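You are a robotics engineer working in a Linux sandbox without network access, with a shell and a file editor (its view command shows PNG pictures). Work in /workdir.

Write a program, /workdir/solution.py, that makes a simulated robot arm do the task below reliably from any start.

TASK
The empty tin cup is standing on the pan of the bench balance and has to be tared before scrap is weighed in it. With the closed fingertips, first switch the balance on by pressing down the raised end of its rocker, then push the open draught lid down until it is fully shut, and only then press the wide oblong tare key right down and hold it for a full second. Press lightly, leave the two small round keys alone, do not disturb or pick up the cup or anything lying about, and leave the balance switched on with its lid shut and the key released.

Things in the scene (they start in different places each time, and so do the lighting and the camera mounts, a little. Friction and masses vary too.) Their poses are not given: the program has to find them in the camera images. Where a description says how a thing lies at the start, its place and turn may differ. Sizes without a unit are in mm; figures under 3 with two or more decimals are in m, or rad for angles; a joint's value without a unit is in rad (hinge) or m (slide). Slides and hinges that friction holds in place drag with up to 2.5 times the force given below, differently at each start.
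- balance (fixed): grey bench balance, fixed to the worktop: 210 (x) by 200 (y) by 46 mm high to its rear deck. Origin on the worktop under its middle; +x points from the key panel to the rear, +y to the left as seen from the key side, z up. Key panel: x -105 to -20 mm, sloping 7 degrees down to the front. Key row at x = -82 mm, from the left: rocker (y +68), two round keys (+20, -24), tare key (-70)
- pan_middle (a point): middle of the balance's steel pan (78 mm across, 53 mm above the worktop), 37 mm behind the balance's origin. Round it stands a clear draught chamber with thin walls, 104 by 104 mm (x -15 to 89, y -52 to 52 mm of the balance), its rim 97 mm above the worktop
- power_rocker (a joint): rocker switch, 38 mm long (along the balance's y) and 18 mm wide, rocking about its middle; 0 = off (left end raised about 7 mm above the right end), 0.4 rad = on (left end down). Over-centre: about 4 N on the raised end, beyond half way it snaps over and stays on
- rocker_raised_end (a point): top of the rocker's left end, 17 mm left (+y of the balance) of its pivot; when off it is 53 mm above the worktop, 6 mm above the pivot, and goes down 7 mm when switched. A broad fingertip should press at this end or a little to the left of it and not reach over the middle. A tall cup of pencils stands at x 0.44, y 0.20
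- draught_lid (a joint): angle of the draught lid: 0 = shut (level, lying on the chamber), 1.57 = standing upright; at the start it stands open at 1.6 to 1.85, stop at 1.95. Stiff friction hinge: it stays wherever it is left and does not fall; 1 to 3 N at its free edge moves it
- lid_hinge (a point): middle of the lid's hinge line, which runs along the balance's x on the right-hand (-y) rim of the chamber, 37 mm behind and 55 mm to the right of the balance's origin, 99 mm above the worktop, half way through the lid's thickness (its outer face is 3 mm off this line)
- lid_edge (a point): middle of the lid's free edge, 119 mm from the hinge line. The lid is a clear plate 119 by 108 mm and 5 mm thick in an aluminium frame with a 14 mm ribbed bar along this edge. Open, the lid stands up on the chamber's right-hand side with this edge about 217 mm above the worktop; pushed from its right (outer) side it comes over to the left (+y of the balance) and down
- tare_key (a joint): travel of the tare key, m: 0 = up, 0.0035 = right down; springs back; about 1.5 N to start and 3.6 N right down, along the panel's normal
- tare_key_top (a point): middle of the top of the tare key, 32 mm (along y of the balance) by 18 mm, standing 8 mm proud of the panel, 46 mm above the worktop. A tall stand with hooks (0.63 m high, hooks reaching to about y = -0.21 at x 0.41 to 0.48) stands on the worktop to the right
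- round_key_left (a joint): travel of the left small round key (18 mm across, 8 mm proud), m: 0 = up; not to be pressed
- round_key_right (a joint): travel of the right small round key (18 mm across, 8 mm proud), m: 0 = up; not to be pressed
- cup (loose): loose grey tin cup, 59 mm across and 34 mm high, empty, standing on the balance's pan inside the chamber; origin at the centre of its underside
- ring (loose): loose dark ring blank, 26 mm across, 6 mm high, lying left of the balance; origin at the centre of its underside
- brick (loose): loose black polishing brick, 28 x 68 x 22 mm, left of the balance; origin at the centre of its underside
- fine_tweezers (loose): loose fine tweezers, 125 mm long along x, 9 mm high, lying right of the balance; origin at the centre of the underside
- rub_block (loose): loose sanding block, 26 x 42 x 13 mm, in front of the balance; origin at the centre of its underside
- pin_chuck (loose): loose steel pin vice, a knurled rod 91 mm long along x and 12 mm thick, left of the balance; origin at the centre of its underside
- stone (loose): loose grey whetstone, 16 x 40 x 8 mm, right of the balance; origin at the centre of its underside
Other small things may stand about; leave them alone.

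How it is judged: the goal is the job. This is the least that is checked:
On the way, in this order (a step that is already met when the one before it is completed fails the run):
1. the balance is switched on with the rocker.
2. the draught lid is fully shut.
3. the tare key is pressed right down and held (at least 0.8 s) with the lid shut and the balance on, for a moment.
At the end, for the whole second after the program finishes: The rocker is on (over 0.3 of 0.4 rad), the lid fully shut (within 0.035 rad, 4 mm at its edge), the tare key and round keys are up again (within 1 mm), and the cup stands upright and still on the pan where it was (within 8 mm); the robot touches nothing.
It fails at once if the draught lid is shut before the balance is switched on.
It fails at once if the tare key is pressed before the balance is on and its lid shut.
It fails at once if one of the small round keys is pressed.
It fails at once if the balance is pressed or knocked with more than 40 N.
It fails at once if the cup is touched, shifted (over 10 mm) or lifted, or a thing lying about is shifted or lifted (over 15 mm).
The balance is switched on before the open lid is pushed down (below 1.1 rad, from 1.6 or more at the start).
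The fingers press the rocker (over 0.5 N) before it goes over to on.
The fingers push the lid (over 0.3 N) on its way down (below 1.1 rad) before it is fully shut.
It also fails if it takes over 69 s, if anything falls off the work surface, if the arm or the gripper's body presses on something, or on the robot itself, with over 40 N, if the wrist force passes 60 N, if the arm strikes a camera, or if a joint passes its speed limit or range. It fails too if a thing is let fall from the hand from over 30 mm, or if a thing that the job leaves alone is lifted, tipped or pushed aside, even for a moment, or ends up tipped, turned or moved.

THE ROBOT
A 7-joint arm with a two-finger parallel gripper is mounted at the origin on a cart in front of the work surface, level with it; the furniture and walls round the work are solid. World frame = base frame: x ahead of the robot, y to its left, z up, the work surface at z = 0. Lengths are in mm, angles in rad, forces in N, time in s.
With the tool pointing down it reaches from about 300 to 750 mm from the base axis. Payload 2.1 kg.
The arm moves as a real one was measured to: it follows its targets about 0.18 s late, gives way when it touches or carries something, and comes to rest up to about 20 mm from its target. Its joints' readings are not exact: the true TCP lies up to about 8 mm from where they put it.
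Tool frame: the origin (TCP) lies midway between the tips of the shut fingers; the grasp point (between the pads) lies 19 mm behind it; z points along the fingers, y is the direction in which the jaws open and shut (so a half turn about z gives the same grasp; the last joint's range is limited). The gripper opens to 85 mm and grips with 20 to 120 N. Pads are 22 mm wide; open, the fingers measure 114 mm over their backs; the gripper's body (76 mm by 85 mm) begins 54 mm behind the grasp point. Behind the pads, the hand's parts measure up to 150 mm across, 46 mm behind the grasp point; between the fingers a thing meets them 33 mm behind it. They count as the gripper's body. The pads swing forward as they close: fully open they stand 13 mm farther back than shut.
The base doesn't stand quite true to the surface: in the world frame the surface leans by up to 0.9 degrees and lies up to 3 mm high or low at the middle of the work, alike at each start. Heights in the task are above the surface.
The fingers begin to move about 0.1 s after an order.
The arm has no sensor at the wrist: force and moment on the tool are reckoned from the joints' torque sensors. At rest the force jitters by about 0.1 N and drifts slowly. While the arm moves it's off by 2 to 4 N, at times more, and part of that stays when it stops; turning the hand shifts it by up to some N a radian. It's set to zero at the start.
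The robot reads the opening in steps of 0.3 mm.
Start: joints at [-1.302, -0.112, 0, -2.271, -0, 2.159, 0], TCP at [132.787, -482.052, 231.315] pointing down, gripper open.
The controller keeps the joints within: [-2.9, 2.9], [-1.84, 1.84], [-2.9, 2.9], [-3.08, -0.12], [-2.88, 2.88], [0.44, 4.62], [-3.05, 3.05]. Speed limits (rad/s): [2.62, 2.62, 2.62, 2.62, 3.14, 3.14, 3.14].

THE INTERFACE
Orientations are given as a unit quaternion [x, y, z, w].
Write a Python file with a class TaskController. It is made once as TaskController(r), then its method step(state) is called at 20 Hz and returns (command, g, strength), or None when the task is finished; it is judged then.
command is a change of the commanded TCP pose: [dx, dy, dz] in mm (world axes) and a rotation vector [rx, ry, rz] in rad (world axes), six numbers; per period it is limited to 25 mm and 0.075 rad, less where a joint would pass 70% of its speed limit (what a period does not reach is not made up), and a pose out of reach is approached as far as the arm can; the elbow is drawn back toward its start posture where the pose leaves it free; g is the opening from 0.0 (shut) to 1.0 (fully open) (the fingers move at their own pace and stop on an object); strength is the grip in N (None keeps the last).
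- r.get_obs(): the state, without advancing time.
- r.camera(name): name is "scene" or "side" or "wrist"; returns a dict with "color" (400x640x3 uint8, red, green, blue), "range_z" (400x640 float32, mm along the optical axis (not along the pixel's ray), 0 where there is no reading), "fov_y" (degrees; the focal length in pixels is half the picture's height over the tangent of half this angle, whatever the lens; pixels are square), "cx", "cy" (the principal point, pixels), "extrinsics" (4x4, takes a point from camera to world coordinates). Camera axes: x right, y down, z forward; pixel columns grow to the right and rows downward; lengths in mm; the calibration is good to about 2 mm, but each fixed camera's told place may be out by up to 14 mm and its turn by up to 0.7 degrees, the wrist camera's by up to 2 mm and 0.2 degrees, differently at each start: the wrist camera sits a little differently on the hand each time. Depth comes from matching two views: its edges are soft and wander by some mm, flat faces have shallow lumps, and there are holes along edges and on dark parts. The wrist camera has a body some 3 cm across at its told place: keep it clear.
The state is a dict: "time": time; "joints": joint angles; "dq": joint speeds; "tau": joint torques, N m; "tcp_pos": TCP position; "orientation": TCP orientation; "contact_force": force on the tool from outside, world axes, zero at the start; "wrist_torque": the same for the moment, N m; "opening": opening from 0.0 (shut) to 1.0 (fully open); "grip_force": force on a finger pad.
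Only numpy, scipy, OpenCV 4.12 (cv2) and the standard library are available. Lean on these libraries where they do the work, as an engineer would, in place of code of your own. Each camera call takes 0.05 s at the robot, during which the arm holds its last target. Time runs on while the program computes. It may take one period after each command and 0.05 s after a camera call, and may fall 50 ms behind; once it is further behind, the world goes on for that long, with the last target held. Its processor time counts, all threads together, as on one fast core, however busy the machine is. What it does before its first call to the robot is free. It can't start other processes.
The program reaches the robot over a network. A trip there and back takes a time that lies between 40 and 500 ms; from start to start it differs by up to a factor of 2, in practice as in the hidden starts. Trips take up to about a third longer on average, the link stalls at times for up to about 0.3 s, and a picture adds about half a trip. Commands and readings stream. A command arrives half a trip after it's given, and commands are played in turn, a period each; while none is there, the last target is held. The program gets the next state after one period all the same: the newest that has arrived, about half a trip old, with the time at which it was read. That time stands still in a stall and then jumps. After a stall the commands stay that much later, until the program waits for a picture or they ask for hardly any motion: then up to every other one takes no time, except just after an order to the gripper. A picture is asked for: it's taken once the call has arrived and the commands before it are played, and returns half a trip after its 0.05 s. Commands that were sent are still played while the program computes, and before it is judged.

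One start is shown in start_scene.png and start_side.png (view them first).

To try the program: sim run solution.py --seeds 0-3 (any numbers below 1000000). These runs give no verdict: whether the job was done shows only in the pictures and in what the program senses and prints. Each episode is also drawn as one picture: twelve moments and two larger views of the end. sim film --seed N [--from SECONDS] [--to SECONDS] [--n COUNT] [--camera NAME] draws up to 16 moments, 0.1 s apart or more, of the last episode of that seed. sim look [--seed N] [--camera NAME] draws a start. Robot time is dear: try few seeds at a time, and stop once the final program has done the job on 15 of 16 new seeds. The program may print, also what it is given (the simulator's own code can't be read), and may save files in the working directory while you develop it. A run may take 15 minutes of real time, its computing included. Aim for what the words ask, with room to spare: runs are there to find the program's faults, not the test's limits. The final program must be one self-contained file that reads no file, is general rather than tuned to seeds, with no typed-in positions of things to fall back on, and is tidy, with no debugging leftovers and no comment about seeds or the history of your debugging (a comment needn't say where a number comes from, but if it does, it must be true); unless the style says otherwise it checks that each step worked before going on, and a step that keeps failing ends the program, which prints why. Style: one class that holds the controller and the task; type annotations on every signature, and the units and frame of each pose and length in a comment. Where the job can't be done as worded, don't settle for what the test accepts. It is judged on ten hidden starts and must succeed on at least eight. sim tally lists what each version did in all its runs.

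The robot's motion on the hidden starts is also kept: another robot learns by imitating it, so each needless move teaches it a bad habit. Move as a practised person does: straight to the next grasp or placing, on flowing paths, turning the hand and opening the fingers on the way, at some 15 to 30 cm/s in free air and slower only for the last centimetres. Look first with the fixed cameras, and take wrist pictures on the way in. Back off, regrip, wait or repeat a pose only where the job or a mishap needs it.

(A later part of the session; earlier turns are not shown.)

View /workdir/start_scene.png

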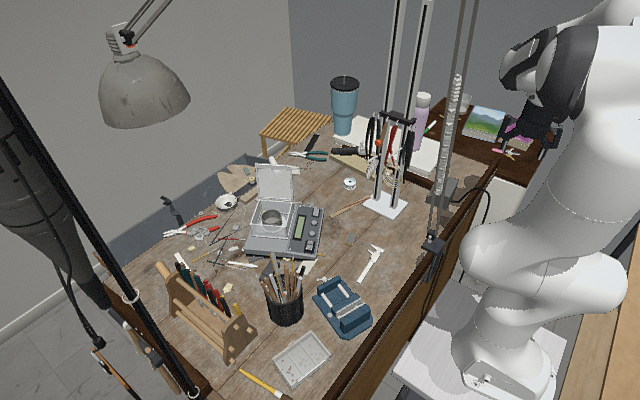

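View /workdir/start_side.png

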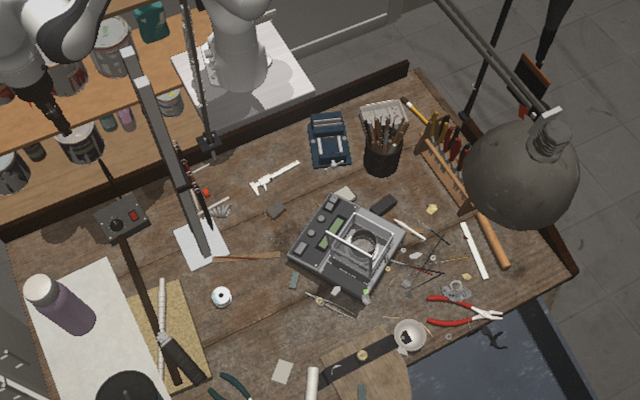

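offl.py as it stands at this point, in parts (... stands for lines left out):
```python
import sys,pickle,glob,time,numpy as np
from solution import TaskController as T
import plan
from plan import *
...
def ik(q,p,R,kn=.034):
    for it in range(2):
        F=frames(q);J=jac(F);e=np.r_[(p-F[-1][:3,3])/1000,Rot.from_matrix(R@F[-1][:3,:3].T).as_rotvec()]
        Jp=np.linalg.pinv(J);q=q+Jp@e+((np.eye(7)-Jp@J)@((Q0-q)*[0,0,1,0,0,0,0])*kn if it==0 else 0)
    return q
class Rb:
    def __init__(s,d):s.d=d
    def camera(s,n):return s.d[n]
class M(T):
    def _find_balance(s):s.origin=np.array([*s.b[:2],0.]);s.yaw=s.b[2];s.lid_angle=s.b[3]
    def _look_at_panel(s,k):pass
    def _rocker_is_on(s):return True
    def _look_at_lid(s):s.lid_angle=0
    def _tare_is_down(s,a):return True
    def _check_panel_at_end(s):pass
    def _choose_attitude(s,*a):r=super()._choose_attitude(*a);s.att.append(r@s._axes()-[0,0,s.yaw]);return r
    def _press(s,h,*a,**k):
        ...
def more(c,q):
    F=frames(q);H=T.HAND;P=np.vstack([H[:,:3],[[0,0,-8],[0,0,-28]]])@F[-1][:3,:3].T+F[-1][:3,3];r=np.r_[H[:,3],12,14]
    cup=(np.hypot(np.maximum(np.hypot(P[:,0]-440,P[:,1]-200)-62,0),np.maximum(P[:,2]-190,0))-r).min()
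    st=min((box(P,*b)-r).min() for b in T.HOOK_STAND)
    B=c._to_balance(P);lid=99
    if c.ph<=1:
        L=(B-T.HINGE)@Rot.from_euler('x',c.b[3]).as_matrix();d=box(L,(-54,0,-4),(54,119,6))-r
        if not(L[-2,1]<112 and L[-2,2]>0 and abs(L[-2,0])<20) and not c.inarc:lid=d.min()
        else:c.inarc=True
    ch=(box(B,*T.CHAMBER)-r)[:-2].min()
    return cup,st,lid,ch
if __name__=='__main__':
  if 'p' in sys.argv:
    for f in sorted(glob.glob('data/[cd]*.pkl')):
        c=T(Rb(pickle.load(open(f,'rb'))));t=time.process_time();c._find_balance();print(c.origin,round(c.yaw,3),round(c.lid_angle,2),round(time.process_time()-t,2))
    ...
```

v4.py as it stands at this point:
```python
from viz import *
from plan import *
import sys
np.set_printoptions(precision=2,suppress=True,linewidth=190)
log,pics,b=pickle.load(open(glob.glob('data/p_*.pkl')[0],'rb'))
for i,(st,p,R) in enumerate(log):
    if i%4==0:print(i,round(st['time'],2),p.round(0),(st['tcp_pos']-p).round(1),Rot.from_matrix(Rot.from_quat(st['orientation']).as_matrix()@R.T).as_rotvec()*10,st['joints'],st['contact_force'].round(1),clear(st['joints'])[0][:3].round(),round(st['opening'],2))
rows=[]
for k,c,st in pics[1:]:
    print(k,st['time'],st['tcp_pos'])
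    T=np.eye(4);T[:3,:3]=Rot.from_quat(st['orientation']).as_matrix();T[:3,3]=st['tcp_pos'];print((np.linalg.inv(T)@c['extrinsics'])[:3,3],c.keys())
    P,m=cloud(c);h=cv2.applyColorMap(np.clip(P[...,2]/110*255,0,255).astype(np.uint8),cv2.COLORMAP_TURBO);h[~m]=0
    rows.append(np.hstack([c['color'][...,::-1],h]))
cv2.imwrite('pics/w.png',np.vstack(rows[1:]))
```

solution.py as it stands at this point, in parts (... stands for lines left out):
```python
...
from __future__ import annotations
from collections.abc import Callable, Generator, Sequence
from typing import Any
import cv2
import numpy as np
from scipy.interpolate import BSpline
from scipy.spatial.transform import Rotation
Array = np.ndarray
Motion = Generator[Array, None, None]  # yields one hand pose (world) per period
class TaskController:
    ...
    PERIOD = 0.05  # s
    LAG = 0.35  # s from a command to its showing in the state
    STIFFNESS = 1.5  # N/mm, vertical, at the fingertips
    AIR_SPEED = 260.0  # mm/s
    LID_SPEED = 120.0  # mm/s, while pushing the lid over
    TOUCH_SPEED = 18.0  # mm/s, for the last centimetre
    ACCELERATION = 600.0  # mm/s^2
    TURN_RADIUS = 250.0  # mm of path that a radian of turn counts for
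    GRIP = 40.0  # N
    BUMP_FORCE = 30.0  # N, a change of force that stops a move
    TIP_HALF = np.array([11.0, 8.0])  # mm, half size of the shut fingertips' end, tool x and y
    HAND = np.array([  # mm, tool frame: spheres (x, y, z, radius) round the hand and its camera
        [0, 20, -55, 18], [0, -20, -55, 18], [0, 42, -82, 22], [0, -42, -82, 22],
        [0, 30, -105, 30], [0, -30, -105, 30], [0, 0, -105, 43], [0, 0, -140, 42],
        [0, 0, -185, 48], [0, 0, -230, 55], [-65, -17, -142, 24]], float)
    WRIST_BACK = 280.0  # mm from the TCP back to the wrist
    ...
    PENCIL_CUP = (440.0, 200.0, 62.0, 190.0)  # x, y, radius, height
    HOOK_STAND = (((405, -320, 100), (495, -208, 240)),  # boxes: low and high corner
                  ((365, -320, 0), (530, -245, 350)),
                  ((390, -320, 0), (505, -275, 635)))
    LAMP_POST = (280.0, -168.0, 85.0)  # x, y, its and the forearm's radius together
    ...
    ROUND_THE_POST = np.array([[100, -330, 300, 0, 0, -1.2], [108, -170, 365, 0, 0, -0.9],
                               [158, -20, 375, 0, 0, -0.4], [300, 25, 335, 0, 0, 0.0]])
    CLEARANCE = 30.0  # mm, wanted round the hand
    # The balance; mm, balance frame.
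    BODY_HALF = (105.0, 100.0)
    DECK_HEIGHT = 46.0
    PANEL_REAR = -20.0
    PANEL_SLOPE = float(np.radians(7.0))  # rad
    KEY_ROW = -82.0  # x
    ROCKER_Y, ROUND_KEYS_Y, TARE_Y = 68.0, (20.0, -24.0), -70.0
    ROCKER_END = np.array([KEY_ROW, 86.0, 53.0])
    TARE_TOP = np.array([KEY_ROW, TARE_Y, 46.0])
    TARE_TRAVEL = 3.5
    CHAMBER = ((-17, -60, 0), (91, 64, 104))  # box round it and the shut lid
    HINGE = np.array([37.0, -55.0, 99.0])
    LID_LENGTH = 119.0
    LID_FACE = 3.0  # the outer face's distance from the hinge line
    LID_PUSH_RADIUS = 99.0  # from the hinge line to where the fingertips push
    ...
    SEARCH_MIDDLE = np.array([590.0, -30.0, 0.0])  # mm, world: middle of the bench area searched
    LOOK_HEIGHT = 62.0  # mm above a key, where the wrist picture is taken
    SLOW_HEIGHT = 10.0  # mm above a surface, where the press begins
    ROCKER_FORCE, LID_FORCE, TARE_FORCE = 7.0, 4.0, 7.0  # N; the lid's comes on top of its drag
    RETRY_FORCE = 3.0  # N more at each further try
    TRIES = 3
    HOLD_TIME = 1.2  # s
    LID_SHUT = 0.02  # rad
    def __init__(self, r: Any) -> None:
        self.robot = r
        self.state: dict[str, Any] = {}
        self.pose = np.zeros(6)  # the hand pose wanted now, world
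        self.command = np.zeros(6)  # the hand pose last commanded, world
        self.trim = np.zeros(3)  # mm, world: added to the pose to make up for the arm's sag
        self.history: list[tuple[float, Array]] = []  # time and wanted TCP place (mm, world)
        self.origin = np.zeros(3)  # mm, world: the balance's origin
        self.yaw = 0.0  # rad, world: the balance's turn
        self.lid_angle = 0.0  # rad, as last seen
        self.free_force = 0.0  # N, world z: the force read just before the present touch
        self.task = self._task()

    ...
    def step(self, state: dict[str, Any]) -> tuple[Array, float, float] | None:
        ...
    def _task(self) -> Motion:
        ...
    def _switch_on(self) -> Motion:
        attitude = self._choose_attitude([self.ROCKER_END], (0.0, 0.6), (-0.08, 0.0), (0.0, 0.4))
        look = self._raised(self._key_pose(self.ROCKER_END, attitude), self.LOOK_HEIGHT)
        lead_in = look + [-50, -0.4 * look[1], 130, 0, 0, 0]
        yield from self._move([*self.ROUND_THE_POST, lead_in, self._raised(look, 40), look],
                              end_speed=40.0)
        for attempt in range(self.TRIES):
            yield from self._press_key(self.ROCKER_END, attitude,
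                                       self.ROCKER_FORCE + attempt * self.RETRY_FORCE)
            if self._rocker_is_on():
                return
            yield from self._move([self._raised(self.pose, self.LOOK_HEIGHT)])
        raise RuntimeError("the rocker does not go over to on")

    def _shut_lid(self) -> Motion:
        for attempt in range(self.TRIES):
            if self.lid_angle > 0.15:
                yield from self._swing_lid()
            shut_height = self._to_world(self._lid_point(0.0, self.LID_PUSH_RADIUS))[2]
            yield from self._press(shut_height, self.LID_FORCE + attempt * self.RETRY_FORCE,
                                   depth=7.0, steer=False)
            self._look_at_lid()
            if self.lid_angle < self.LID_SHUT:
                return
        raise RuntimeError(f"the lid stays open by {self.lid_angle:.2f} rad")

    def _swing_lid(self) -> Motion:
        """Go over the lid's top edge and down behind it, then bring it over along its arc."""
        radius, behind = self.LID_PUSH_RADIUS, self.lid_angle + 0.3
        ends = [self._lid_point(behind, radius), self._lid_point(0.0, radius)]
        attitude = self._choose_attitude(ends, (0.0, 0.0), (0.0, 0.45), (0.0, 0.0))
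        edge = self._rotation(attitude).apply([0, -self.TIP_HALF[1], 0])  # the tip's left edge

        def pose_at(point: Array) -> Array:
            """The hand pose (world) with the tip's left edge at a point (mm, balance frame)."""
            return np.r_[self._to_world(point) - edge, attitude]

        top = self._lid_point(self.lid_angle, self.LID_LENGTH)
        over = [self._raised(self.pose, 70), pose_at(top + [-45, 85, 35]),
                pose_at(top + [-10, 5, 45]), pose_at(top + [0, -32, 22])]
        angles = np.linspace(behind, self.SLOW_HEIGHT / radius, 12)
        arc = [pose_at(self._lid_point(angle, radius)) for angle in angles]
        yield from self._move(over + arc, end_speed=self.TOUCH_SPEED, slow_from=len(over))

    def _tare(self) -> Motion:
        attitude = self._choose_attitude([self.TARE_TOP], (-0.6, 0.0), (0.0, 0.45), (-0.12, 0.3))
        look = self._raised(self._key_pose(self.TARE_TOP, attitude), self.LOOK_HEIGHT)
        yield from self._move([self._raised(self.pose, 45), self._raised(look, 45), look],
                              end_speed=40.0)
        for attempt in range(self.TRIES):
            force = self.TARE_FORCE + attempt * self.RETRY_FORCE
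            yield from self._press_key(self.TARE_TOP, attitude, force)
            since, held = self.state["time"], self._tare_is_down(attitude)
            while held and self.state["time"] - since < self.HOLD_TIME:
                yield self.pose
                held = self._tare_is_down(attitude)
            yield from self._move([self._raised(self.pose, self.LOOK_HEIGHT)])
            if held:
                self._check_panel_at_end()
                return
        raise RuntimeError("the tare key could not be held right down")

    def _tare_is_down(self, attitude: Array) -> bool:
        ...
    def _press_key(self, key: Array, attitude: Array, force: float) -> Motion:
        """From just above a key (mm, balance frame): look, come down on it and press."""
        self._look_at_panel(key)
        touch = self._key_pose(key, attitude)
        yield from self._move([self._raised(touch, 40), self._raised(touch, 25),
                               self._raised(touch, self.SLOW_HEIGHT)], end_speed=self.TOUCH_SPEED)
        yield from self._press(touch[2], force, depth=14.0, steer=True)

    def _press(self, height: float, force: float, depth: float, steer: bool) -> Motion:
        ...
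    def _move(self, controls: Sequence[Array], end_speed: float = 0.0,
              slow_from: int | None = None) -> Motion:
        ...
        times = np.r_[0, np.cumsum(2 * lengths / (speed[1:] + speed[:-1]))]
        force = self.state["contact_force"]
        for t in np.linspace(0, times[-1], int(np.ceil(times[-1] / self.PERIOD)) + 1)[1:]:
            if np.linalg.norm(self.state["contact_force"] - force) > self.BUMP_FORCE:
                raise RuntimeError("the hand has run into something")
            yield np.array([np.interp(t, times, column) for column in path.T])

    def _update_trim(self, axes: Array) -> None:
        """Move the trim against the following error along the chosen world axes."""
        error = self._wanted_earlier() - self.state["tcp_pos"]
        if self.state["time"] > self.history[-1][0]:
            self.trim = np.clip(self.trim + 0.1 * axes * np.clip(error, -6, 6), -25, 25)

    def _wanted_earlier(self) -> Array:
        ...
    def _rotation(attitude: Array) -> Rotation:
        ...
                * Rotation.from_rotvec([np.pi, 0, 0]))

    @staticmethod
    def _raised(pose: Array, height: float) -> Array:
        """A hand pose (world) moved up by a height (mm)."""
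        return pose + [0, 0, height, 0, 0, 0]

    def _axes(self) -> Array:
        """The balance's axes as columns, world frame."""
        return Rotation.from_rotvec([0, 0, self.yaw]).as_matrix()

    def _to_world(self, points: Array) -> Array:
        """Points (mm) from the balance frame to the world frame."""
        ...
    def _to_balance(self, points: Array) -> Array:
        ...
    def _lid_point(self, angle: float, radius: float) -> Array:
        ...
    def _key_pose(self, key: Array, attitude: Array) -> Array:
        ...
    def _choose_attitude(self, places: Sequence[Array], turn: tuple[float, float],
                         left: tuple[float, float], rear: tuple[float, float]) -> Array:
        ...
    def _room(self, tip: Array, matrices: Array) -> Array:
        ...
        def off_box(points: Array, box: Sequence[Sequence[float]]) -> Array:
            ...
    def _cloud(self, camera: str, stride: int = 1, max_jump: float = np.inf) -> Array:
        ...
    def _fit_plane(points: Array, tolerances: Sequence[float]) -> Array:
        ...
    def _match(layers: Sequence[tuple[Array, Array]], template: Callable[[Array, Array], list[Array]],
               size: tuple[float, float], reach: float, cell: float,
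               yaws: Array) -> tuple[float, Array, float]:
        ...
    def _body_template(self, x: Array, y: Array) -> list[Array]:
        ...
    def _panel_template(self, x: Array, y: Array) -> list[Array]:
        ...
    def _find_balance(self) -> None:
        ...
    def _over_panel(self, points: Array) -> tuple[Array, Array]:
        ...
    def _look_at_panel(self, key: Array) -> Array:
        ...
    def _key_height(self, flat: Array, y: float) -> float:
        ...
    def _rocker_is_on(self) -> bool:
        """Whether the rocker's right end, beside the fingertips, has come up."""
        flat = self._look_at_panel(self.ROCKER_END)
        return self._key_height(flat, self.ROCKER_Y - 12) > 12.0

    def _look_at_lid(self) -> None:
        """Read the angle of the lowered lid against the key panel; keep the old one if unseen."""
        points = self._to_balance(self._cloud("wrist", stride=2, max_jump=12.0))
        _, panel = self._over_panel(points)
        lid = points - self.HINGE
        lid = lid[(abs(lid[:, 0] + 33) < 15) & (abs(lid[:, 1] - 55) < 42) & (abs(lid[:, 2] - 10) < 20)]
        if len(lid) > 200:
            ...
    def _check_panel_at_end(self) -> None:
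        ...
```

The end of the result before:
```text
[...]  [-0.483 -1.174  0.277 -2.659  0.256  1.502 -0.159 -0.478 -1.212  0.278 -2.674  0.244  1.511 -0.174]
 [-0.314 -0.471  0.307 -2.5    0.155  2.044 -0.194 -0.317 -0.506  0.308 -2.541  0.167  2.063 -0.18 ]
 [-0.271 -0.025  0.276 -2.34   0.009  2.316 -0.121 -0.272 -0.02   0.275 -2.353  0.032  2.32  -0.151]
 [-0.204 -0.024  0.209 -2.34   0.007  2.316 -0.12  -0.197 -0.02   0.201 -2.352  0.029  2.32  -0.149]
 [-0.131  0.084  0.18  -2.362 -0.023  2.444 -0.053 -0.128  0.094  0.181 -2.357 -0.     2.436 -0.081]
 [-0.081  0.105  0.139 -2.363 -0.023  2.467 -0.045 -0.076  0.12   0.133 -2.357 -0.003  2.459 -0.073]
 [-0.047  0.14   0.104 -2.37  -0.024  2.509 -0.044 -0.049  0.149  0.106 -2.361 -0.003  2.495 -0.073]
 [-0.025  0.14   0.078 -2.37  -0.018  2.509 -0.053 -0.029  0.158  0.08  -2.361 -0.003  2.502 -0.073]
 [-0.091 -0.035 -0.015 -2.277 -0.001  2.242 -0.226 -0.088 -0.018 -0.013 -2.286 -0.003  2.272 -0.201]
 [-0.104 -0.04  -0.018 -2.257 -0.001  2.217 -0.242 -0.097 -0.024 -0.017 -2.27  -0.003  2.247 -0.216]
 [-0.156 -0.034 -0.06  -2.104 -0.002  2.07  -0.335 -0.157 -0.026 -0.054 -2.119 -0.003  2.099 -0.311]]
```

```bash
cd /workdir; python3 - <<'E'
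s=open('offl.py').read()
s=s.replace("Jp=np.linalg.pinv(J);q=q+Jp@e+((np.eye(7)-Jp@J)@((Q0-q)*[0,0,1,0,0,0,0])*kn if","W=np.diag(np.exp([.45,0,.79,0,1.01,0,.58]));Jp=W@J.T@np.linalg.inv(J@W@J.T);q=q+Jp@e+((np.eye(7)-Jp@J)@((Q0-q)*[0,.075,.044,.075,0,.075,.011]) if")
open('offl.py','w').write(s)
s=open('solution.py').read()
def rep(a,b,n=1):
    global s
    assert s.count(a)>=1,a
    s=s.replace(a,b)
rep("""        look = self._raised(self._key_pose(self.ROCKER_END, attitude), self.LOOK_HEIGHT)
        lead_in = look + [-50, -0.4 * look[1], 130, 0, 0, 0]
        yield from self._move([*self.ROUND_THE_POST, lead_in, self._raised(look, 40), look],""",
"""        look = self._backed(self._key_pose(self.ROCKER_END, attitude), self.LOOK_HEIGHT)
        lead_in = self._backed(look, 130) + [-40, -0.3 * max(look[1], 0), 0, 0, 0, 0]
        yield from self._move([*self.ROUND_THE_POST, lead_in, self._backed(look, 45), look],""")
rep("self._move([self._raised(self.pose, self.LOOK_HEIGHT)])","self._move(self._lift_off(self.LOOK_HEIGHT))")
rep("over = [self._raised(self.pose, 70), ","over = [*self._lift_off(80), ")
rep("look = self._raised(self._key_pose(self.TARE_TOP","look = self._backed(self._key_pose(self.TARE_TOP")
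rep("[self._raised(self.pose, 45), self._raised(look, 45), look]","[self._raised(self.pose, 45), self._backed(look, 50), look]")
rep("""        yield from self._move([self._raised(touch, 40), self._raised(touch, 25),
                               self._raised(touch, self.SLOW_HEIGHT)], end_speed=self.TOUCH_SPEED)""",
"""        near = self._raised(touch, self.SLOW_HEIGHT)
        yield from self._move([self._backed(near, 30), self._raised(near, 12), near],
                              end_speed=self.TOUCH_SPEED)""")
rep("""    def _update_trim(""",'''    def _lift_off(self, distance: float) -> list[Array]:
        """Control poses (world) that leave a surface straight up, then draw back a distance (mm)."""
        clear = self._raised(self.pose, 20)
        return [clear, self._backed(clear, distance - 15)]

    def _update_trim(''')
rep("""    def _axes(self)""",'''    def _backed(self, pose: Array, distance: float) -> Array:
        """A hand pose (world) drawn back along its fingers by a distance (mm)."""
        return pose + np.r_[self._rotation(pose[3:]).apply([0, 0, -distance]), 0, 0, 0]

    def _axes(self)''')
rep("""        arc = [pose_at(self._lid_point(angle, radius)) for angle in angles]""",
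"""        # While the lid leans against the fingers' backs the tip stays shallow, clear of the knuckles.
        lean = -(attitude @ self._axes())[0]
        radii = radius + 14 * np.maximum(angles + lean - np.pi / 2, 0)
        arc = [pose_at(self._lid_point(*polar)) for polar in zip(angles, radii)]""")
rep("self.ROCKER_Y - 12) > 12.0","self.ROCKER_Y - 12) > 10.3")
rep("        self.robot = r\n","        cv2.setNumThreads(1)\n        self.robot = r\n")
open('solution.py','w').write(s)
E
python3 offl.py | grep -v Done
cat > prof.py <<'E'
from offl import *
import cProfile
c=T(Rb(pickle.load(open(glob.glob('data/c1*')[0],'rb'))))
t=time.process_time();w=time.time();c._find_balance();print(time.process_time()-t,time.time()-w)
cProfile.run('c._find_balance()',sort='tottime')
E
python3 prof.py | head -20
```

```text
pole stand shelf self lamp | cup hooks lid chamber
(600, -40, 0, 1.7) [41. 42. 27. 92. 88. 50. 41.  1. 31.] [263  96 227] 13.9 0.88 [0. 0. 0.] [-0.11  0.    0.  ] [-0.06  0.04  0.  ]
(545, -70, 0.36, 1.85) [ 36.  16.  26.  92. 155.  98.  15. -12.  19.] [264  95 228] 13.9 0.84 [0. 0. 0.] [-0.23 -0.    0.  ] [-0.34  0.25  0.  ]
(578, 24, -0.44, 1.6) [ 43. 102.  27.  92.  67.  19.  95.  20.  21.] [ 19 115 154] 14.1 1.04 [0.08 0.35 0.  ] [0. 0. 0.] [ 0.   -0.02  0.  ]
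(560, -90, 0.2, 1.85) [ 34.  10.  26.  92. 129.  98.  10. -12.  14.] [146  95 229] 14.0 0.84 [0. 0. 0.] [-0.34 -0.    0.  ] [-0.39  0.3   0.  ]
(640, -118, -0.06, 1.85) [ 18.  22.  27.  92.  57. 127.  25. -12.  26.] [153 112 235] 14.3 0.9 [0. 0. 0.] [-0.39  0.    0.  ] [-0.28  0.09  0.  ]
(616, 42, 0.38, 1.6) [ 41. 119.  27.  92.  50.  13. 113.  20.  25.] [152 102 243] 14.1 0.99 [0.08 0.3  0.  ] [0. 0. 0.] [-0.   -0.01  0.  ]
(550, 45, -0.48, 1.85) [43. 85. 27. 92. 44.  3. 77. -6. 19.] [ 19 115 155] 14.4 1.06 [-0.   0.4  0. ] [0. 0. 0.] [ 0.   -0.02  0.  ]
(550, -120, 0.48, 1.85) [  1. -12.  27.  92. 185. 138. -12. -12.  17.] [268 199 232] 14.1 0.84 [0.   0.05 0.  ] [-0.39  0.    0.  ] [-0.23  0.3   0.  ]
(550, -120, -0.48, 1.85) [ -2. -23.  27.  92. 132.  75. -30. -12.  28.] [147 109 144] 14.1 1.06 [0. 0. 0.] [-0.28  0.    0.  ] [-0.23 -0.12 -0.15]
(650, 45, 0.48, 1.6) [ 30. 121.  27.  92.  22.  28. 118.  20.  33.] [265 101 221] 14.0 1.09 [0.04 0.   0.  ] [0. 0. 0.] [-0.   -0.02  0.  ]
(650, 45, -0.48, 1.6) [ 43. 148.  27.  92.  27.  38. 150.  20.  33.] [ 19 118 153] 14.2 1.08 [0. 0. 0.] [0. 0. 0.] [ 0.   -0.02  0.  ]
(550, 45, 0, 1.6) [ 43. 116.  27.  92.  64. -22. 119.  21.  17.] [ 19 100 230] 14.0 1.1 [0.08 0.4  0.  ] [0. 0. 0.] [ 0.   -0.01  0.  ]
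0.7055901390000001 0.22766447067260742
         1964 function calls in 0.219 seconds

   Ordered by: internal time

   ncalls  tottime  percall  cumtime  percall filename:lineno(function)
       42    0.083    0.002    0.083    0.002 {matchTemplate}
        2    0.035    0.017    0.055    0.027 solution.py:357(_cloud)
        1    0.021    0.021    0.219    0.219 solution.py:421(_find_balance)
        4    0.021    0.005    0.119    0.030 solution.py:380(_match)
       69    0.014    0.000    0.014    0.000 {method 'reduce' of 'numpy.ufunc' objects}
      274    0.009    0.000    0.009    0.000 {built-in method builtins.abs}
        4    0.007    0.002    0.007    0.002 _index_tricks_impl.py:344(__getitem__)
        6    0.007    0.001    0.007    0.001 solution.py:362(<genexpr>)
        2    0.004    0.002    0.004    0.002 {method 'nonzero' of 'numpy.ndarray' objects}
       42    0.003    0.000    0.004    0.000 solution.py:407(_body_template)
        2    0.002    0.001    0.002    0.001 {morphologyEx}
        2    0.002    0.001    0.002    0.001 solution.py:304(_to_balance)
        2    0.001    0.001    0.005    0.002 solution.py:368(_fit_plane)
        6    0.001    0.000    0.001    0.000 numeric.py:171(ones)
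```

```bash
cd /workdir; python3 - <<'E'
s=open('solution.py').read()
def rep(a,b,n=1):
    global s
    assert s.count(a)>=1,a
    s=s.replace(a,b)
rep("[KEY_ROW, 86.0, 53.0]","[KEY_ROW, 84.5, 53.0]")
rep("(0.0, 0.6), (-0.08, 0.0), (0.0, 0.4))","(-0.2, 0.6), (-0.2, 0.0), (0.0, 0.4))")
rep("""        for attempt in range(self.TRIES):
            yield from self._press_key(self.ROCKER_END, attitude,
                                       self.ROCKER_FORCE + attempt * self.RETRY_FORCE)
            if self._rocker_is_on():
                return
            yield from self._move(self._lift_off(self.LOOK_HEIGHT))
""","""        self._look_at_panel(self.ROCKER_END)
        for attempt in range(self.TRIES):
            force = self.ROCKER_FORCE + attempt * self.RETRY_FORCE
            yield from self._press_key(self.ROCKER_END, attitude, force)
            if self._rocker_is_on():
                return
            yield from self._move(self._lift_off(self.LOOK_HEIGHT))
            if self._rocker_is_on():  # the fingers may have hidden it
                return
""")
rep("""look, come down on it and press.\"\"\"
        self._look_at_panel(key)
""","""come down on it and press with a force.\"\"\"
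""")
rep("""        for attempt in range(self.TRIES):
            force = self.TARE_FORCE + attempt * self.RETRY_FORCE
""","""        for attempt in range(self.TRIES):
            self._look_at_panel(self.TARE_TOP)
            force = self.TARE_FORCE + attempt * self.RETRY_FORCE
""")
open('solution.py','w').write(s)
E
sed -i 's/L\[-2,1\]<112/L[-2,1]<122/' offl.py
cat > v7.py <<'E'
from offl import *
import cv2
ims=[]
for b in [(600,-40,0,1.6),(560,-90,.2,1.85),(600,30,0,1.85)]:
    c=M(None);c.b=b;c.ph=0;c.att=[];t=0;im=np.full((600,640,3),255,np.uint8);X=lambda p:(int(320-p[1]*2),int(640-p[2]*2));i=0
    cv2.line(im,X(T.HINGE),X(c._lid_point(b[3],119)),(0,0,255),8);cv2.line(im,X(T.HINGE),X(c._lid_point(0,119)),(0,0,0),2)
    while True:
        st=dict(time=t,tcp_pos=np.array([133,-481,229.]),orientation=[.795,-.606,0,0],contact_force=np.zeros(3))
        if c.step(st) is None:break
        t+=.05;i+=1;p=c._to_balance(c.pose[:3])
        if i>70:cv2.circle(im,X(p),3,(255,0,0) if p[0]>-30 else (0,170,0),-1)
        if c.ph==1 and p[1]<-60 and i%4==0:
            o=np.array([(0,-60,-85),(0,-32,-50),(0,-14,-40),(0,-13,-10),(0,-8,0),(0,8,0),(0,13,-10),(0,14,-40),(0,32,-50),(0,60,-85)])
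            cv2.polylines(im,[np.array([X(q) for q in c._to_balance(c._rotation(c.pose[3:]).apply(o)+c.pose[:3])])],False,(150,150,150))
    ims.append(im)
cv2.imwrite('pics/w.png',np.hstack(ims))
E
python3 v7.py; python3 offl.py | grep -v Done
```

View /workdir/pics/w.png

```text
Done: balance on, lid shut, tare key held and released.
Done: balance on, lid shut, tare key held and released.
Done: balance on, lid shut, tare key held and released.
pole stand shelf self lamp | cup hooks lid chamber
(600, -40, 0, 1.7) [41. 42. 27. 92. 88. 51. 41. 21. 31.] [263  96 227] 13.9 0.88 [0. 0. 0.] [-0.11  0.    0.  ] [-0.06  0.04  0.  ]
(545, -70, 0.36, 1.85) [ 36.  16.  26.  92. 155.  99.  15.  15.  19.] [264  95 228] 13.9 0.84 [0. 0. 0.] [-0.23 -0.    0.  ] [-0.34  0.25  0.  ]
(578, 24, -0.44, 1.6) [ 43. 102.  27.  92.  43.  22.  95.  24.  22.] [ 19 116 155] 14.2 1.03 [-0.    0.35 -0.2 ] [0. 0. 0.] [ 0.   -0.02  0.  ]
(560, -90, 0.2, 1.85) [ 34.  10.  26.  92. 129.  99.  10.  13.  14.] [146  95 229] 14.0 0.84 [0. 0. 0.] [-0.34 -0.    0.  ] [-0.39  0.3   0.  ]
(640, -118, -0.06, 1.85) [ 18.  22.  27.  92.  57. 129.  25.  11.  26.] [153 112 235] 14.3 0.9 [0. 0. 0.] [-0.39  0.    0.  ] [-0.28  0.09  0.  ]
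(616, 42, 0.38, 1.6) [ 39. 119.  27.  92.  50.  23. 113.  23.  30.] [150 100 241] 14.0 1.02 [ 0.2  0.2 -0.2] [0. 0. 0.] [-0.   -0.01  0.  ]
(550, 45, -0.48, 1.85) [43. 85. 27. 92. 46.  6. 77. 20. 18.] [ 19 116 156] 14.5 1.04 [-0.   0.4 -0.2] [0. 0. 0.] [ 0.   -0.02  0.  ]
(550, -120, 0.48, 1.85) [  1. -12.  27.  92. 185. 138. -12.  11.  17.] [268 199 232] 14.1 0.84 [0.   0.05 0.  ] [-0.39  0.    0.  ] [-0.23  0.3   0.  ]
(550, -120, -0.48, 1.85) [ -2. -23.  27.  92. 132.  76. -30.  13.  28.] [147 109 144] 14.1 1.06 [0. 0. 0.] [-0.28  0.    0.  ] [-0.23 -0.12 -0.15]
(650, 45, 0.48, 1.6) [ 30. 121.  27.  92.  22.  29. 118.  23.  33.] [265 101 221] 14.0 1.09 [0.02 0.   0.  ] [0. 0. 0.] [-0.   -0.02  0.  ]
(650, 45, -0.48, 1.6) [ 43. 148.  27.  92.  27.  37. 150.  23.  33.] [ 19 118 153] 14.2 1.08 [0. 0. 0.] [0. 0. 0.] [ 0.   -0.02  0.  ]
(550, 45, 0, 1.6) [ 43. 116.  27.  92.  90.  -8. 119.  24.  14.] [ 19 111 230] 14.0 1.12 [ 0.2  0.4 -0.2] [0. 0. 0.] [ 0.   -0.01  0.  ]
```

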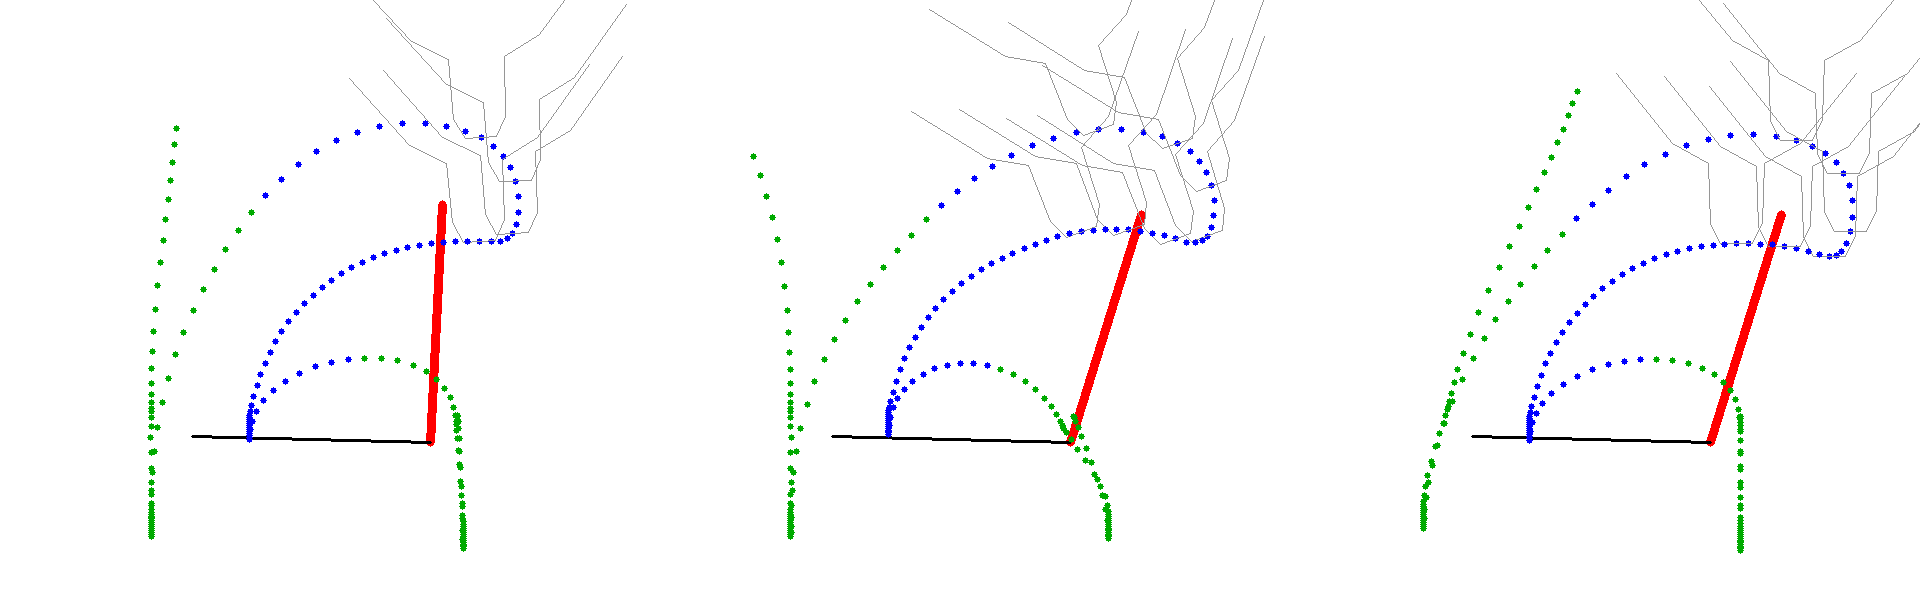

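```bash
cd /workdir; cat > tr.py <<'E'
import sys,pickle,numpy as np
from scipy.spatial.transform import Rotation as Rot
np.set_printoptions(precision=1,suppress=True,linewidth=200)
log,pics,ev=pickle.load(open(f'data/r_{sys.argv[1]}.pkl','rb'));a,b,k=map(int,sys.argv[2:5])
for i in range(a,min(b,len(log)),k):
    st,p,c,o,y=log[i];A=Rot.from_euler('z',y).as_matrix();print(i,f"{st['time']:.2f}",'want',(p[:3]-o)@A,'tcp',(st['tcp_pos']-o)@A,'F',st['contact_force']@A,[e[1][0] for e in ev if i<=e[0]<i+k])
E
cat solution.py hook.py > dev.py; sim run dev.py --seeds 0
```

```text
seed 0: ran (26.32 s, 0.06 s of it while the program computed)
  peaks (forces smoothed over 0.04 s; joint_speed as a share of its limit): {'wrist_N': 8.42, 'joint_speed': 0.35}
  printed:
    [0 t=0.00] coarse [598.0, -50.0, 0.0] 0.147 1.795
    [0 t=0.00] att [0.0, 0.0, 0.0] room 56.0
    [87 t=4.74] panel [620.3, -47.5, 6.7] 0.192 score 0.637 shift [22.5, -4.5] h [nan, 7.7, 6.6, 6.6, 7.0]
    [98 t=5.48] press 60.545
    [171 t=9.14] pressed F 8.974 dz -9.243 xyerr [-1.3, -0.5, 4.7] trim [5.9, -0.9, 0.0]
    [171 t=9.14] panel [618.8, -47.8, 6.0] 0.192 score 0.455 shift [-1.5, 0.0] h [nan, 12.3, 6.7, 6.9, nan]
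    [171 t=9.14] att [-0.11, -0.0, 0.0] room 33.0
    [246 t=13.10] press 108.004
    [322 t=16.90] pressed F 3.31 dz -1.392 xyerr [7.5, -1.3, 7.4] trim [5.9, -0.9, 0.0]
    [322 t=16.90] lid 0.002
    [322 t=16.90] att [-0.11, 0.04, 0.0] room 31.0
    [344 t=18.23] panel [613.8, -53.4, 5.8] 0.192 score 0.868 shift [-6.0, -4.5] h [7.8, 12.3, 6.8, 6.7, 7.0]
    [355 t=18.97] press 53.798
    [433 t=22.88] pressed F 6.481 dz -5.741 xyerr [3.0, -0.8, 9.4] trim [2.9, -2.5, 0.0]
    [471 t=24.77] panel [612.0, -52.2, 5.5] 0.192 score 0.84 shift [-1.5, 1.5] h [7.9, 12.4, 6.7, 6.7, 6.8]
    Done: balance on, lid shut, tare key held and released.
    id 1085.06
seed 0 drawn, picture: /workdir/pics/film_16_0.png
1 run
```

```bash
cd /workdir; python3 tr.py 1085.06 84 480 3
```

View /workdir/pics/film_16_0.png

```text
84 4.58 want [-86.3  84.5 122.7] tcp [-113.3   85.2  186.5] F [-10.8  -3.9   0.4] []
87 4.74 want [-103.5   89.8  108.2] tcp [-118.1   91.5  143.3] F [-11.3  -3.3  -0.9] ['panel']
90 5.09 want [-94.9  87.2  98.7] tcp [-112.5   93.   102. ] F [-11.8  -3.2  -1.4] []
93 5.24 want [-87.   84.8  78.4] tcp [-110.1   92.4  103.7] F [-12.8  -3.3  -0.7] []
96 5.38 want [-86.2  84.5  65.4] tcp [-105.3   90.4  102.7] F [-12.5  -2.3   0.8] ['press']
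99 5.54 want [-86.2  84.5  63.9] tcp [-98.   87.9  88.6] F [-11.2  -4.3  -0.6] []
102 5.69 want [-86.2  84.5  63.4] tcp [-95.5  87.2  69.1] F [-11.9  -4.5  -1.6] []
105 5.83 want [-86.2  84.5  60.7] tcp [-94.4  87.2  59.4] F [-11.2  -2.5  -1.5] []
108 5.99 want [-86.2  84.5  59.3] tcp [-91.1  86.4  59.7] F [-11.1  -2.7  -0.9] []
111 6.14 want [-86.2  84.5  57.3] tcp [-89.3  85.8  60.7] F [-11.1  -2.2  -1.9] []
114 6.28 want [-86.2  84.5  55. ] tcp [-89.6  85.6  59.8] F [-11.   -2.3  -2.3] []
117 6.44 want [-86.2  84.5  54.4] tcp [-89.4  85.1  58. ] F [-10.5  -2.2  -1.3] []
120 6.58 want [-86.2  84.5  53.1] tcp [-88.8  84.7  55.8] F [-10.6  -2.1  -0.7] []
123 6.74 want [-86.2  84.5  51.2] tcp [-88.5  84.4  53.9] F [-10.8  -1.6  -0.8] []
126 6.88 want [-86.2  84.5  49.9] tcp [-88.3  84.2  52.9] F [-11.1  -1.2  -0.9] []
129 7.04 want [-86.2  84.5  48.2] tcp [-88.3  84.1  51.4] F [-11.4  -1.5  -0.8] []
132 7.19 want [-86.2  84.5  47.7] tcp [-88.1  84.   50.4] F [-12.8  -0.9   2.5] []
135 7.34 want [-86.2  84.5  47.5] tcp [-88.2  83.9  50.3] F [-12.9  -1.1   2.8] []
138 7.48 want [-86.2  84.5  46.6] tcp [-88.2  84.   50.3] F [-12.6  -1.1   2.9] []
141 7.64 want [-86.2  84.5  46.4] tcp [-88.2  83.9  50.2] F [-12.2  -0.7   2.9] []
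144 7.79 want [-86.2  84.5  45.7] tcp [-88.2  84.   50.1] F [-12.   -0.5   2.7] []
147 7.94 want [-86.2  84.5  45.1] tcp [-88.2  83.9  50.1] F [-11.9  -0.5   2.9] []
150 8.09 want [-86.2  84.5  44.9] tcp [-88.1  83.9  50.1] F [-11.9  -0.3   3. ] []
153 8.23 want [-86.2  84.5  44.3] tcp [-88.1  83.9  50.1] F [-11.9  -0.4   3.2] []
156 8.38 want [-86.2  84.5  44. ] tcp [-88.1  84.   50. ] F [-12.2  -0.2   3.3] []
159 8.53 want [-86.2  84.5  43.7] tcp [-88.1  84.   49.8] F [-12.   -0.2   3.4] []
162 8.69 want [-86.2  84.5  42.9] tcp [-88.1  84.2  49.3] F [-12.1  -0.3   3.1] []
165 8.84 want [-86.2  84.5  42.4] tcp [-88.   84.4  48.6] F [-11.7  -0.3   2.6] []
168 8.99 want [-86.2  84.5  40.7] tcp [-87.8  84.7  46.9] F [-11.   -1.5   0.5] []
171 9.14 want [-84.7  84.5  42.4] tcp [-86.   84.   45.3] F [-15.6  -1.4   6.9] ['pressed F', 'panel', 'att']
174 9.45 want [-84.5  84.4  56.1] tcp [-86.   83.9  45.3] F [-15.6  -1.1   6.8] []
177 9.64 want [-82.6  82.   83.2] tcp [-85.9  84.   45.3] F [-15.7  -1.4   6.3] []
180 9.79 want [-75.3  73.3 119.3] tcp [-85.1  83.7  46.4] F [-12.7  -2.8  -1.5] []
183 9.95 want [-62.9  58.4 152.6] tcp [-79.1  80.2  58.7] F [-11.9  -4.2  -1.2] []
186 10.09 want [-47.7  39.6 182.5] tcp [-71.8  74.3  87.7] F [-11.1  -1.2  -1.1] []
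189 10.24 want [-31.1  17.8 209.4] tcp [-60.9  64.9 128.5] F [-10.8  -2.8  -1.2] []
192 10.40 want [-13.6  -7.4 232.7] tcp [-47.5  49.4 167.4] F [-11.1  -1.5  -1. ] []
195 10.55 want [  3.8 -37.5 249.5] tcp [-34.4  30.5 197.6] F [-12.3  -1.7  -1.1] []
198 10.70 want [ 19.4 -71.4 255.3] tcp [-20.6   7.9 224.8] F [-10.8  -2.2  -0.3] []
201 10.85 want [  30.2 -100.7  249.4] tcp [ -4.5 -19.5 245.4] F [-11.9  -1.2   0.5] []
204 11.00 want [  35.  -116.3  235.5] tcp [ 11.4 -52.7 255.6] F [-10.6  -2.1  -2.6] []
207 11.15 want [  36.8 -120.7  213.7] tcp [ 24.3 -87.6 252.7] F [-12.5  -3.8  -1.5] []
210 11.30 want [  37.  -115.4  198.2] tcp [  31.8 -112.   238.1] F [-13.2  -3.7  -1.2] []
213 11.44 want [  37.  -103.5  197. ] tcp [  34.2 -120.1  218.7] F [-11.9  -3.9  -1.4] []
216 11.60 want [ 37.  -85.8 200.1] tcp [  38.3 -119.9  198.5] F [-11.6  -3.   -0.7] []
219 11.74 want [ 37.  -67.9 200.2] tcp [  41.5 -114.2  190.6] F [-10.9  -5.2  -1.5] []
222 11.90 want [ 37.  -50.1 197.9] tcp [  45.7 -100.7  191.6] F [-10.7  -6.7  -2. ] []
225 12.04 want [ 37.  -32.7 193.6] tcp [ 47.  -84.6 193.2] F [-11.2  -6.7  -3.2] []
228 12.20 want [ 37.  -16.2 186.6] tcp [ 48.1 -63.6 192.1] F [-11.1  -5.4  -2.7] []
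231 12.35 want [ 37.   -1.2 176.7] tcp [ 49.1 -45.  188.4] F [-12.2  -4.   -0.3] []
234 12.50 want [ 37.   11.7 164.2] tcp [ 49.6 -28.2 182.8] F [-9.2 -5.7 -0.5] []
237 12.65 want [ 37.   22.  149.6] tcp [ 49.9 -12.6 174.7] F [-10.   -5.   -0.6] []
240 12.80 want [ 37.   29.5 133.3] tcp [ 49.6   1.5 164.2] F [-8.3 -4.1 -0.6] []
243 12.95 want [ 37.   34.1 117.6] tcp [ 48.   13.6 152.9] F [-9.9 -6.6  0.3] []
246 13.10 want [ 37.   35.2 112.9] tcp [ 46.1  23.2 140.3] F [-9.2 -4.7  0.7] ['press']
249 13.25 want [ 37.   35.2 112.9] tcp [ 45.1  29.6 125.2] F [-11.3  -5.1  -0.4] []
252 13.40 want [ 37.   35.2 111.4] tcp [ 44.5  32.7 113.3] F [-13.2  -4.2   0.1] []
255 13.54 want [ 37.   35.2 110.4] tcp [ 44.4  33.1 110.7] F [-13.7  -3.1   0.5] []
258 13.70 want [ 37.   35.2 109.9] tcp [ 44.4  33.1 110.6] F [-13.3  -3.4   0.5] []
261 13.84 want [ 37.   35.2 108.2] tcp [ 44.4  33.1 110.6] F [-13.2  -3.5   0.4] []
264 14.00 want [ 37.   35.2 107.7] tcp [ 44.4  33.1 110.6] F [-13.1  -3.4   0.7] []
267 14.14 want [ 37.   35.2 106.4] tcp [ 44.4  33.2 110.2] F [-13.1  -3.3   0.4] []
270 14.29 want [ 37.   35.2 105.4] tcp [ 44.4  33.3 109.5] F [-13.1  -3.3   0.7] []
273 14.45 want [ 37.   35.2 104.7] tcp [ 44.4  33.4 108.5] F [-13.3  -4.    0.9] []
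276 14.59 want [ 37.   35.2 103.2] tcp [ 44.4  33.5 107.4] F [-13.2  -4.    0.4] []
279 14.75 want [ 37.   35.2 102.3] tcp [ 44.4  33.6 106.3] F [-13.1  -4.1   0.2] []
282 14.90 want [ 37.   35.2 101.1] tcp [ 44.4  33.7 105.3] F [-12.7  -4.3   0.5] []
285 15.05 want [37.  35.2 99.8] tcp [ 44.4  33.8 104. ] F [-12.6  -4.3   0.6] []
288 15.19 want [37.  35.2 99.2] tcp [ 44.4  33.8 103. ] F [-12.9  -4.    1. ] []
291 15.35 want [37.  35.2 97.7] tcp [ 44.4  33.9 101.7] F [-12.8  -4.6   0.8] []
294 15.50 want [37.  35.2 96.8] tcp [ 44.4  33.9 100.8] F [-13.1  -4.7   0.5] []
297 15.65 want [37.  35.2 96.5] tcp [ 44.5  33.9 100.7] F [-13.2  -4.7   1.8] []
300 15.80 want [37.  35.2 95.3] tcp [ 44.5  33.9 100.7] F [-13.4  -4.4   1.9] []
303 15.95 want [37.  35.2 95. ] tcp [ 44.5  34.  100.7] F [-13.4  -4.1   2.4] []
306 16.10 want [37.  35.2 94.8] tcp [ 44.5  33.9 100.6] F [-13.4  -4.1   3.3] []
309 16.24 want [37.  35.2 94.1] tcp [ 44.5  33.9 100.6] F [-13.9  -4.1   3.2] []
312 16.40 want [37.  35.2 94. ] tcp [ 44.5  33.9 100.6] F [-14.1  -4.1   3.4] []
315 16.55 want [37.  35.2 93.7] tcp [ 44.5  33.9 100.6] F [-14.   -3.7   3.8] []
318 16.70 want [37.  35.2 93.4] tcp [ 44.5  33.9 100.6] F [-14.   -3.9   3.7] []
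321 16.85 want [37.  35.2 93.2] tcp [ 44.5  33.9 100.6] F [-14.1  -3.6   4. ] ['pressed F', 'lid', 'att']
324 17.23 want [ 35.4  33.9 102.1] tcp [ 44.5  33.9 100.6] F [-14.2  -4.1   4.5] []
327 17.38 want [ 23.2  24.3 118. ] tcp [ 44.5  33.9 100.6] F [-13.9  -3.9   4.4] []
330 17.52 want [ -1.9   4.  131.5] tcp [ 44.5  33.4 101. ] F [-13.6  -3.9  -1.3] []
333 17.68 want [-31.4 -19.9 137.8] tcp [ 41.   25.9 105.2] F [-12.7  -3.   -3.9] []
336 17.83 want [-60.1 -43.6 135.8] tcp [ 24.3   6.6 117.6] F [-10.8  -0.4  -1.7] []
339 17.98 want [-78.5 -59.4 125.6] tcp [ -2.4 -19.  128.8] F [-10.6  -3.9   0.5] []
342 18.13 want [-84.5 -65.4 112.3] tcp [-38.3 -46.8 132.4] F [-9.7 -2.8 -0.7] ['panel']
345 18.48 want [-80.1 -62.9 105.6] tcp [-71.1 -63.3 109.6] F [-10.6  -5.1   0.3] []
348 18.62 want [-84.2 -68.   88.8] tcp [-73.4 -62.1 106.2] F [-10.8  -4.7   0.9] []
351 18.77 want [-86.8 -72.2  67.3] tcp [-73.3 -62.2 105.3] F [-10.5  -4.1   1.2] []
354 18.92 want [-87.1 -72.8  58. ] tcp [-75.5 -64.   95.7] F [-9.5 -5.   1.5] ['press']
357 19.07 want [-87.1 -72.8  58. ] tcp [-80.  -68.6  75. ] F [-10.5  -5.3  -0.5] []
360 19.23 want [-87.1 -72.8  56.7] tcp [-82.7 -71.2  56.6] F [-10.1  -2.1  -1. ] []
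363 19.38 want [-87.1 -72.8  54. ] tcp [-83.4 -71.5  52.2] F [-11.7  -2.2  -1.3] []
366 19.52 want [-87.1 -72.8  53.1] tcp [-83.4 -72.3  52.4] F [-10.9  -2.3  -1. ] []
369 19.67 want [-87.1 -72.8  51.6] tcp [-83.4 -73.1  52.4] F [-10.6  -1.3  -0.6] []
372 19.82 want [-87.1 -72.8  49.1] tcp [-83.7 -73.5  52.2] F [-10.6  -1.7  -0.5] []
375 19.98 want [-87.1 -72.8  48.2] tcp [-84.1 -73.6  51.6] F [-10.6  -1.8  -0.1] []
378 20.12 want [-87.1 -72.8  46.5] tcp [-84.4 -73.5  50. ] F [-10.5  -1.1   0.2] []
381 20.27 want [-87.1 -72.8  44.5] tcp [-84.6 -73.5  48.3] F [-10.4  -1.7  -0.3] []
384 20.42 want [-87.1 -72.8  43.4] tcp [-84.6 -73.5  46.8] F [-10.4  -2.6   0. ] []
387 20.57 want [-87.1 -72.8  42.2] tcp [-84.4 -73.6  45.7] F [-10.   -2.7   1.1] []
390 20.72 want [-87.1 -72.8  40.9] tcp [-84.4 -73.5  45.6] F [-10.   -2.5   1.2] []
393 20.88 want [-87.1 -72.8  39.9] tcp [-84.4 -73.6  45.2] F [-10.3  -2.7   1.7] []
396 21.02 want [-87.1 -72.8  38.4] tcp [-84.3 -73.6  44.3] F [-10.6  -2.1   1.9] []
399 21.18 want [-87.1 -72.8  37.6] tcp [-84.2 -73.5  43.7] F [-11.1  -2.2   2.6] []
402 21.32 want [-87.1 -72.8  36.9] tcp [-84.1 -73.6  43.2] F [-11.   -2.    2.9] []
405 21.48 want [-87.1 -72.8  35.9] tcp [-84.1 -73.5  42.7] F [-11.1  -1.6   3.4] []
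408 21.62 want [-87.1 -72.8  35.4] tcp [-84.  -73.5  42.5] F [-11.   -1.7   3.3] []
411 21.77 want [-87.1 -72.8  35.2] tcp [-84.1 -73.5  42.4] F [-11.2  -1.4   4. ] []
414 21.92 want [-87.1 -72.8  34.4] tcp [-84.  -73.6  42.4] F [-11.4  -1.3   4.7] []
417 22.07 want [-87.1 -72.8  34. ] tcp [-84.  -73.5  42.4] F [-11.4  -1.2   4.7] []
420 22.23 want [-87.1 -72.8  33.7] tcp [-84.1 -73.6  42.3] F [-11.6  -1.1   5.1] []
423 22.38 want [-87.1 -72.8  33.4] tcp [-84.  -73.6  42.3] F [-11.4  -1.1   5.3] []
426 22.52 want [-87.1 -72.8  33.4] tcp [-84.1 -73.6  42.3] F [-11.6  -1.    5.6] []
429 22.67 want [-87.1 -72.8  33.1] tcp [-84.  -73.5  42.3] F [-11.9  -1.2   5.8] []
432 22.82 want [-87.1 -72.8  32.8] tcp [-84.  -73.6  42.3] F [-11.6  -0.6   5.6] ['pressed F']
435 22.98 want [-87.1 -72.8  32.8] tcp [-84.  -73.5  42.2] F [-11.5  -0.8   6.2] []
438 23.12 want [-87.1 -72.8  32.8] tcp [-84.  -73.6  42.3] F [-11.9  -1.1   6.4] []
441 23.27 want [-87.1 -72.8  32.8] tcp [-84.  -73.6  42.2] F [-11.8  -0.8   6.1] []
444 23.42 want [-87.1 -72.8  32.8] tcp [-84.  -73.5  42.2] F [-12.   -0.9   6.3] []
447 23.57 want [-87.1 -72.8  32.8] tcp [-84.  -73.5  42.2] F [-11.9  -0.9   6.5] []
450 23.73 want [-87.1 -72.8  32.8] tcp [-84.  -73.5  42.2] F [-12.   -1.1   6.5] []
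453 23.88 want [-87.1 -72.8  32.8] tcp [-84.  -73.6  42.2] F [-11.9  -1.    7.1] []
456 24.02 want [-87.1 -72.8  32.8] tcp [-84.  -73.5  42.2] F [-12.1  -0.9   6.4] []
459 24.17 want [-87.1 -72.7  37.5] tcp [-84.  -73.6  42.2] F [-12.   -1.    6.6] []
462 24.32 want [-86.7 -71.8  55.3] tcp [-84.  -73.6  42.2] F [-11.9  -1.1   6.7] []
465 24.47 want [-86.  -69.5  81.4] tcp [-83.9 -73.6  42.4] F [-12.2  -1.3   4.5] []
468 24.62 want [-85.4 -67.9  96.6] tcp [-82.8 -73.8  46. ] F [-11.   -1.9  -1.2] []
471 24.77 want [-83.8 -69.   99.7] tcp [-79.2 -74.   61.9] F [-12.1  -1.1  -2.3] ['panel']
```

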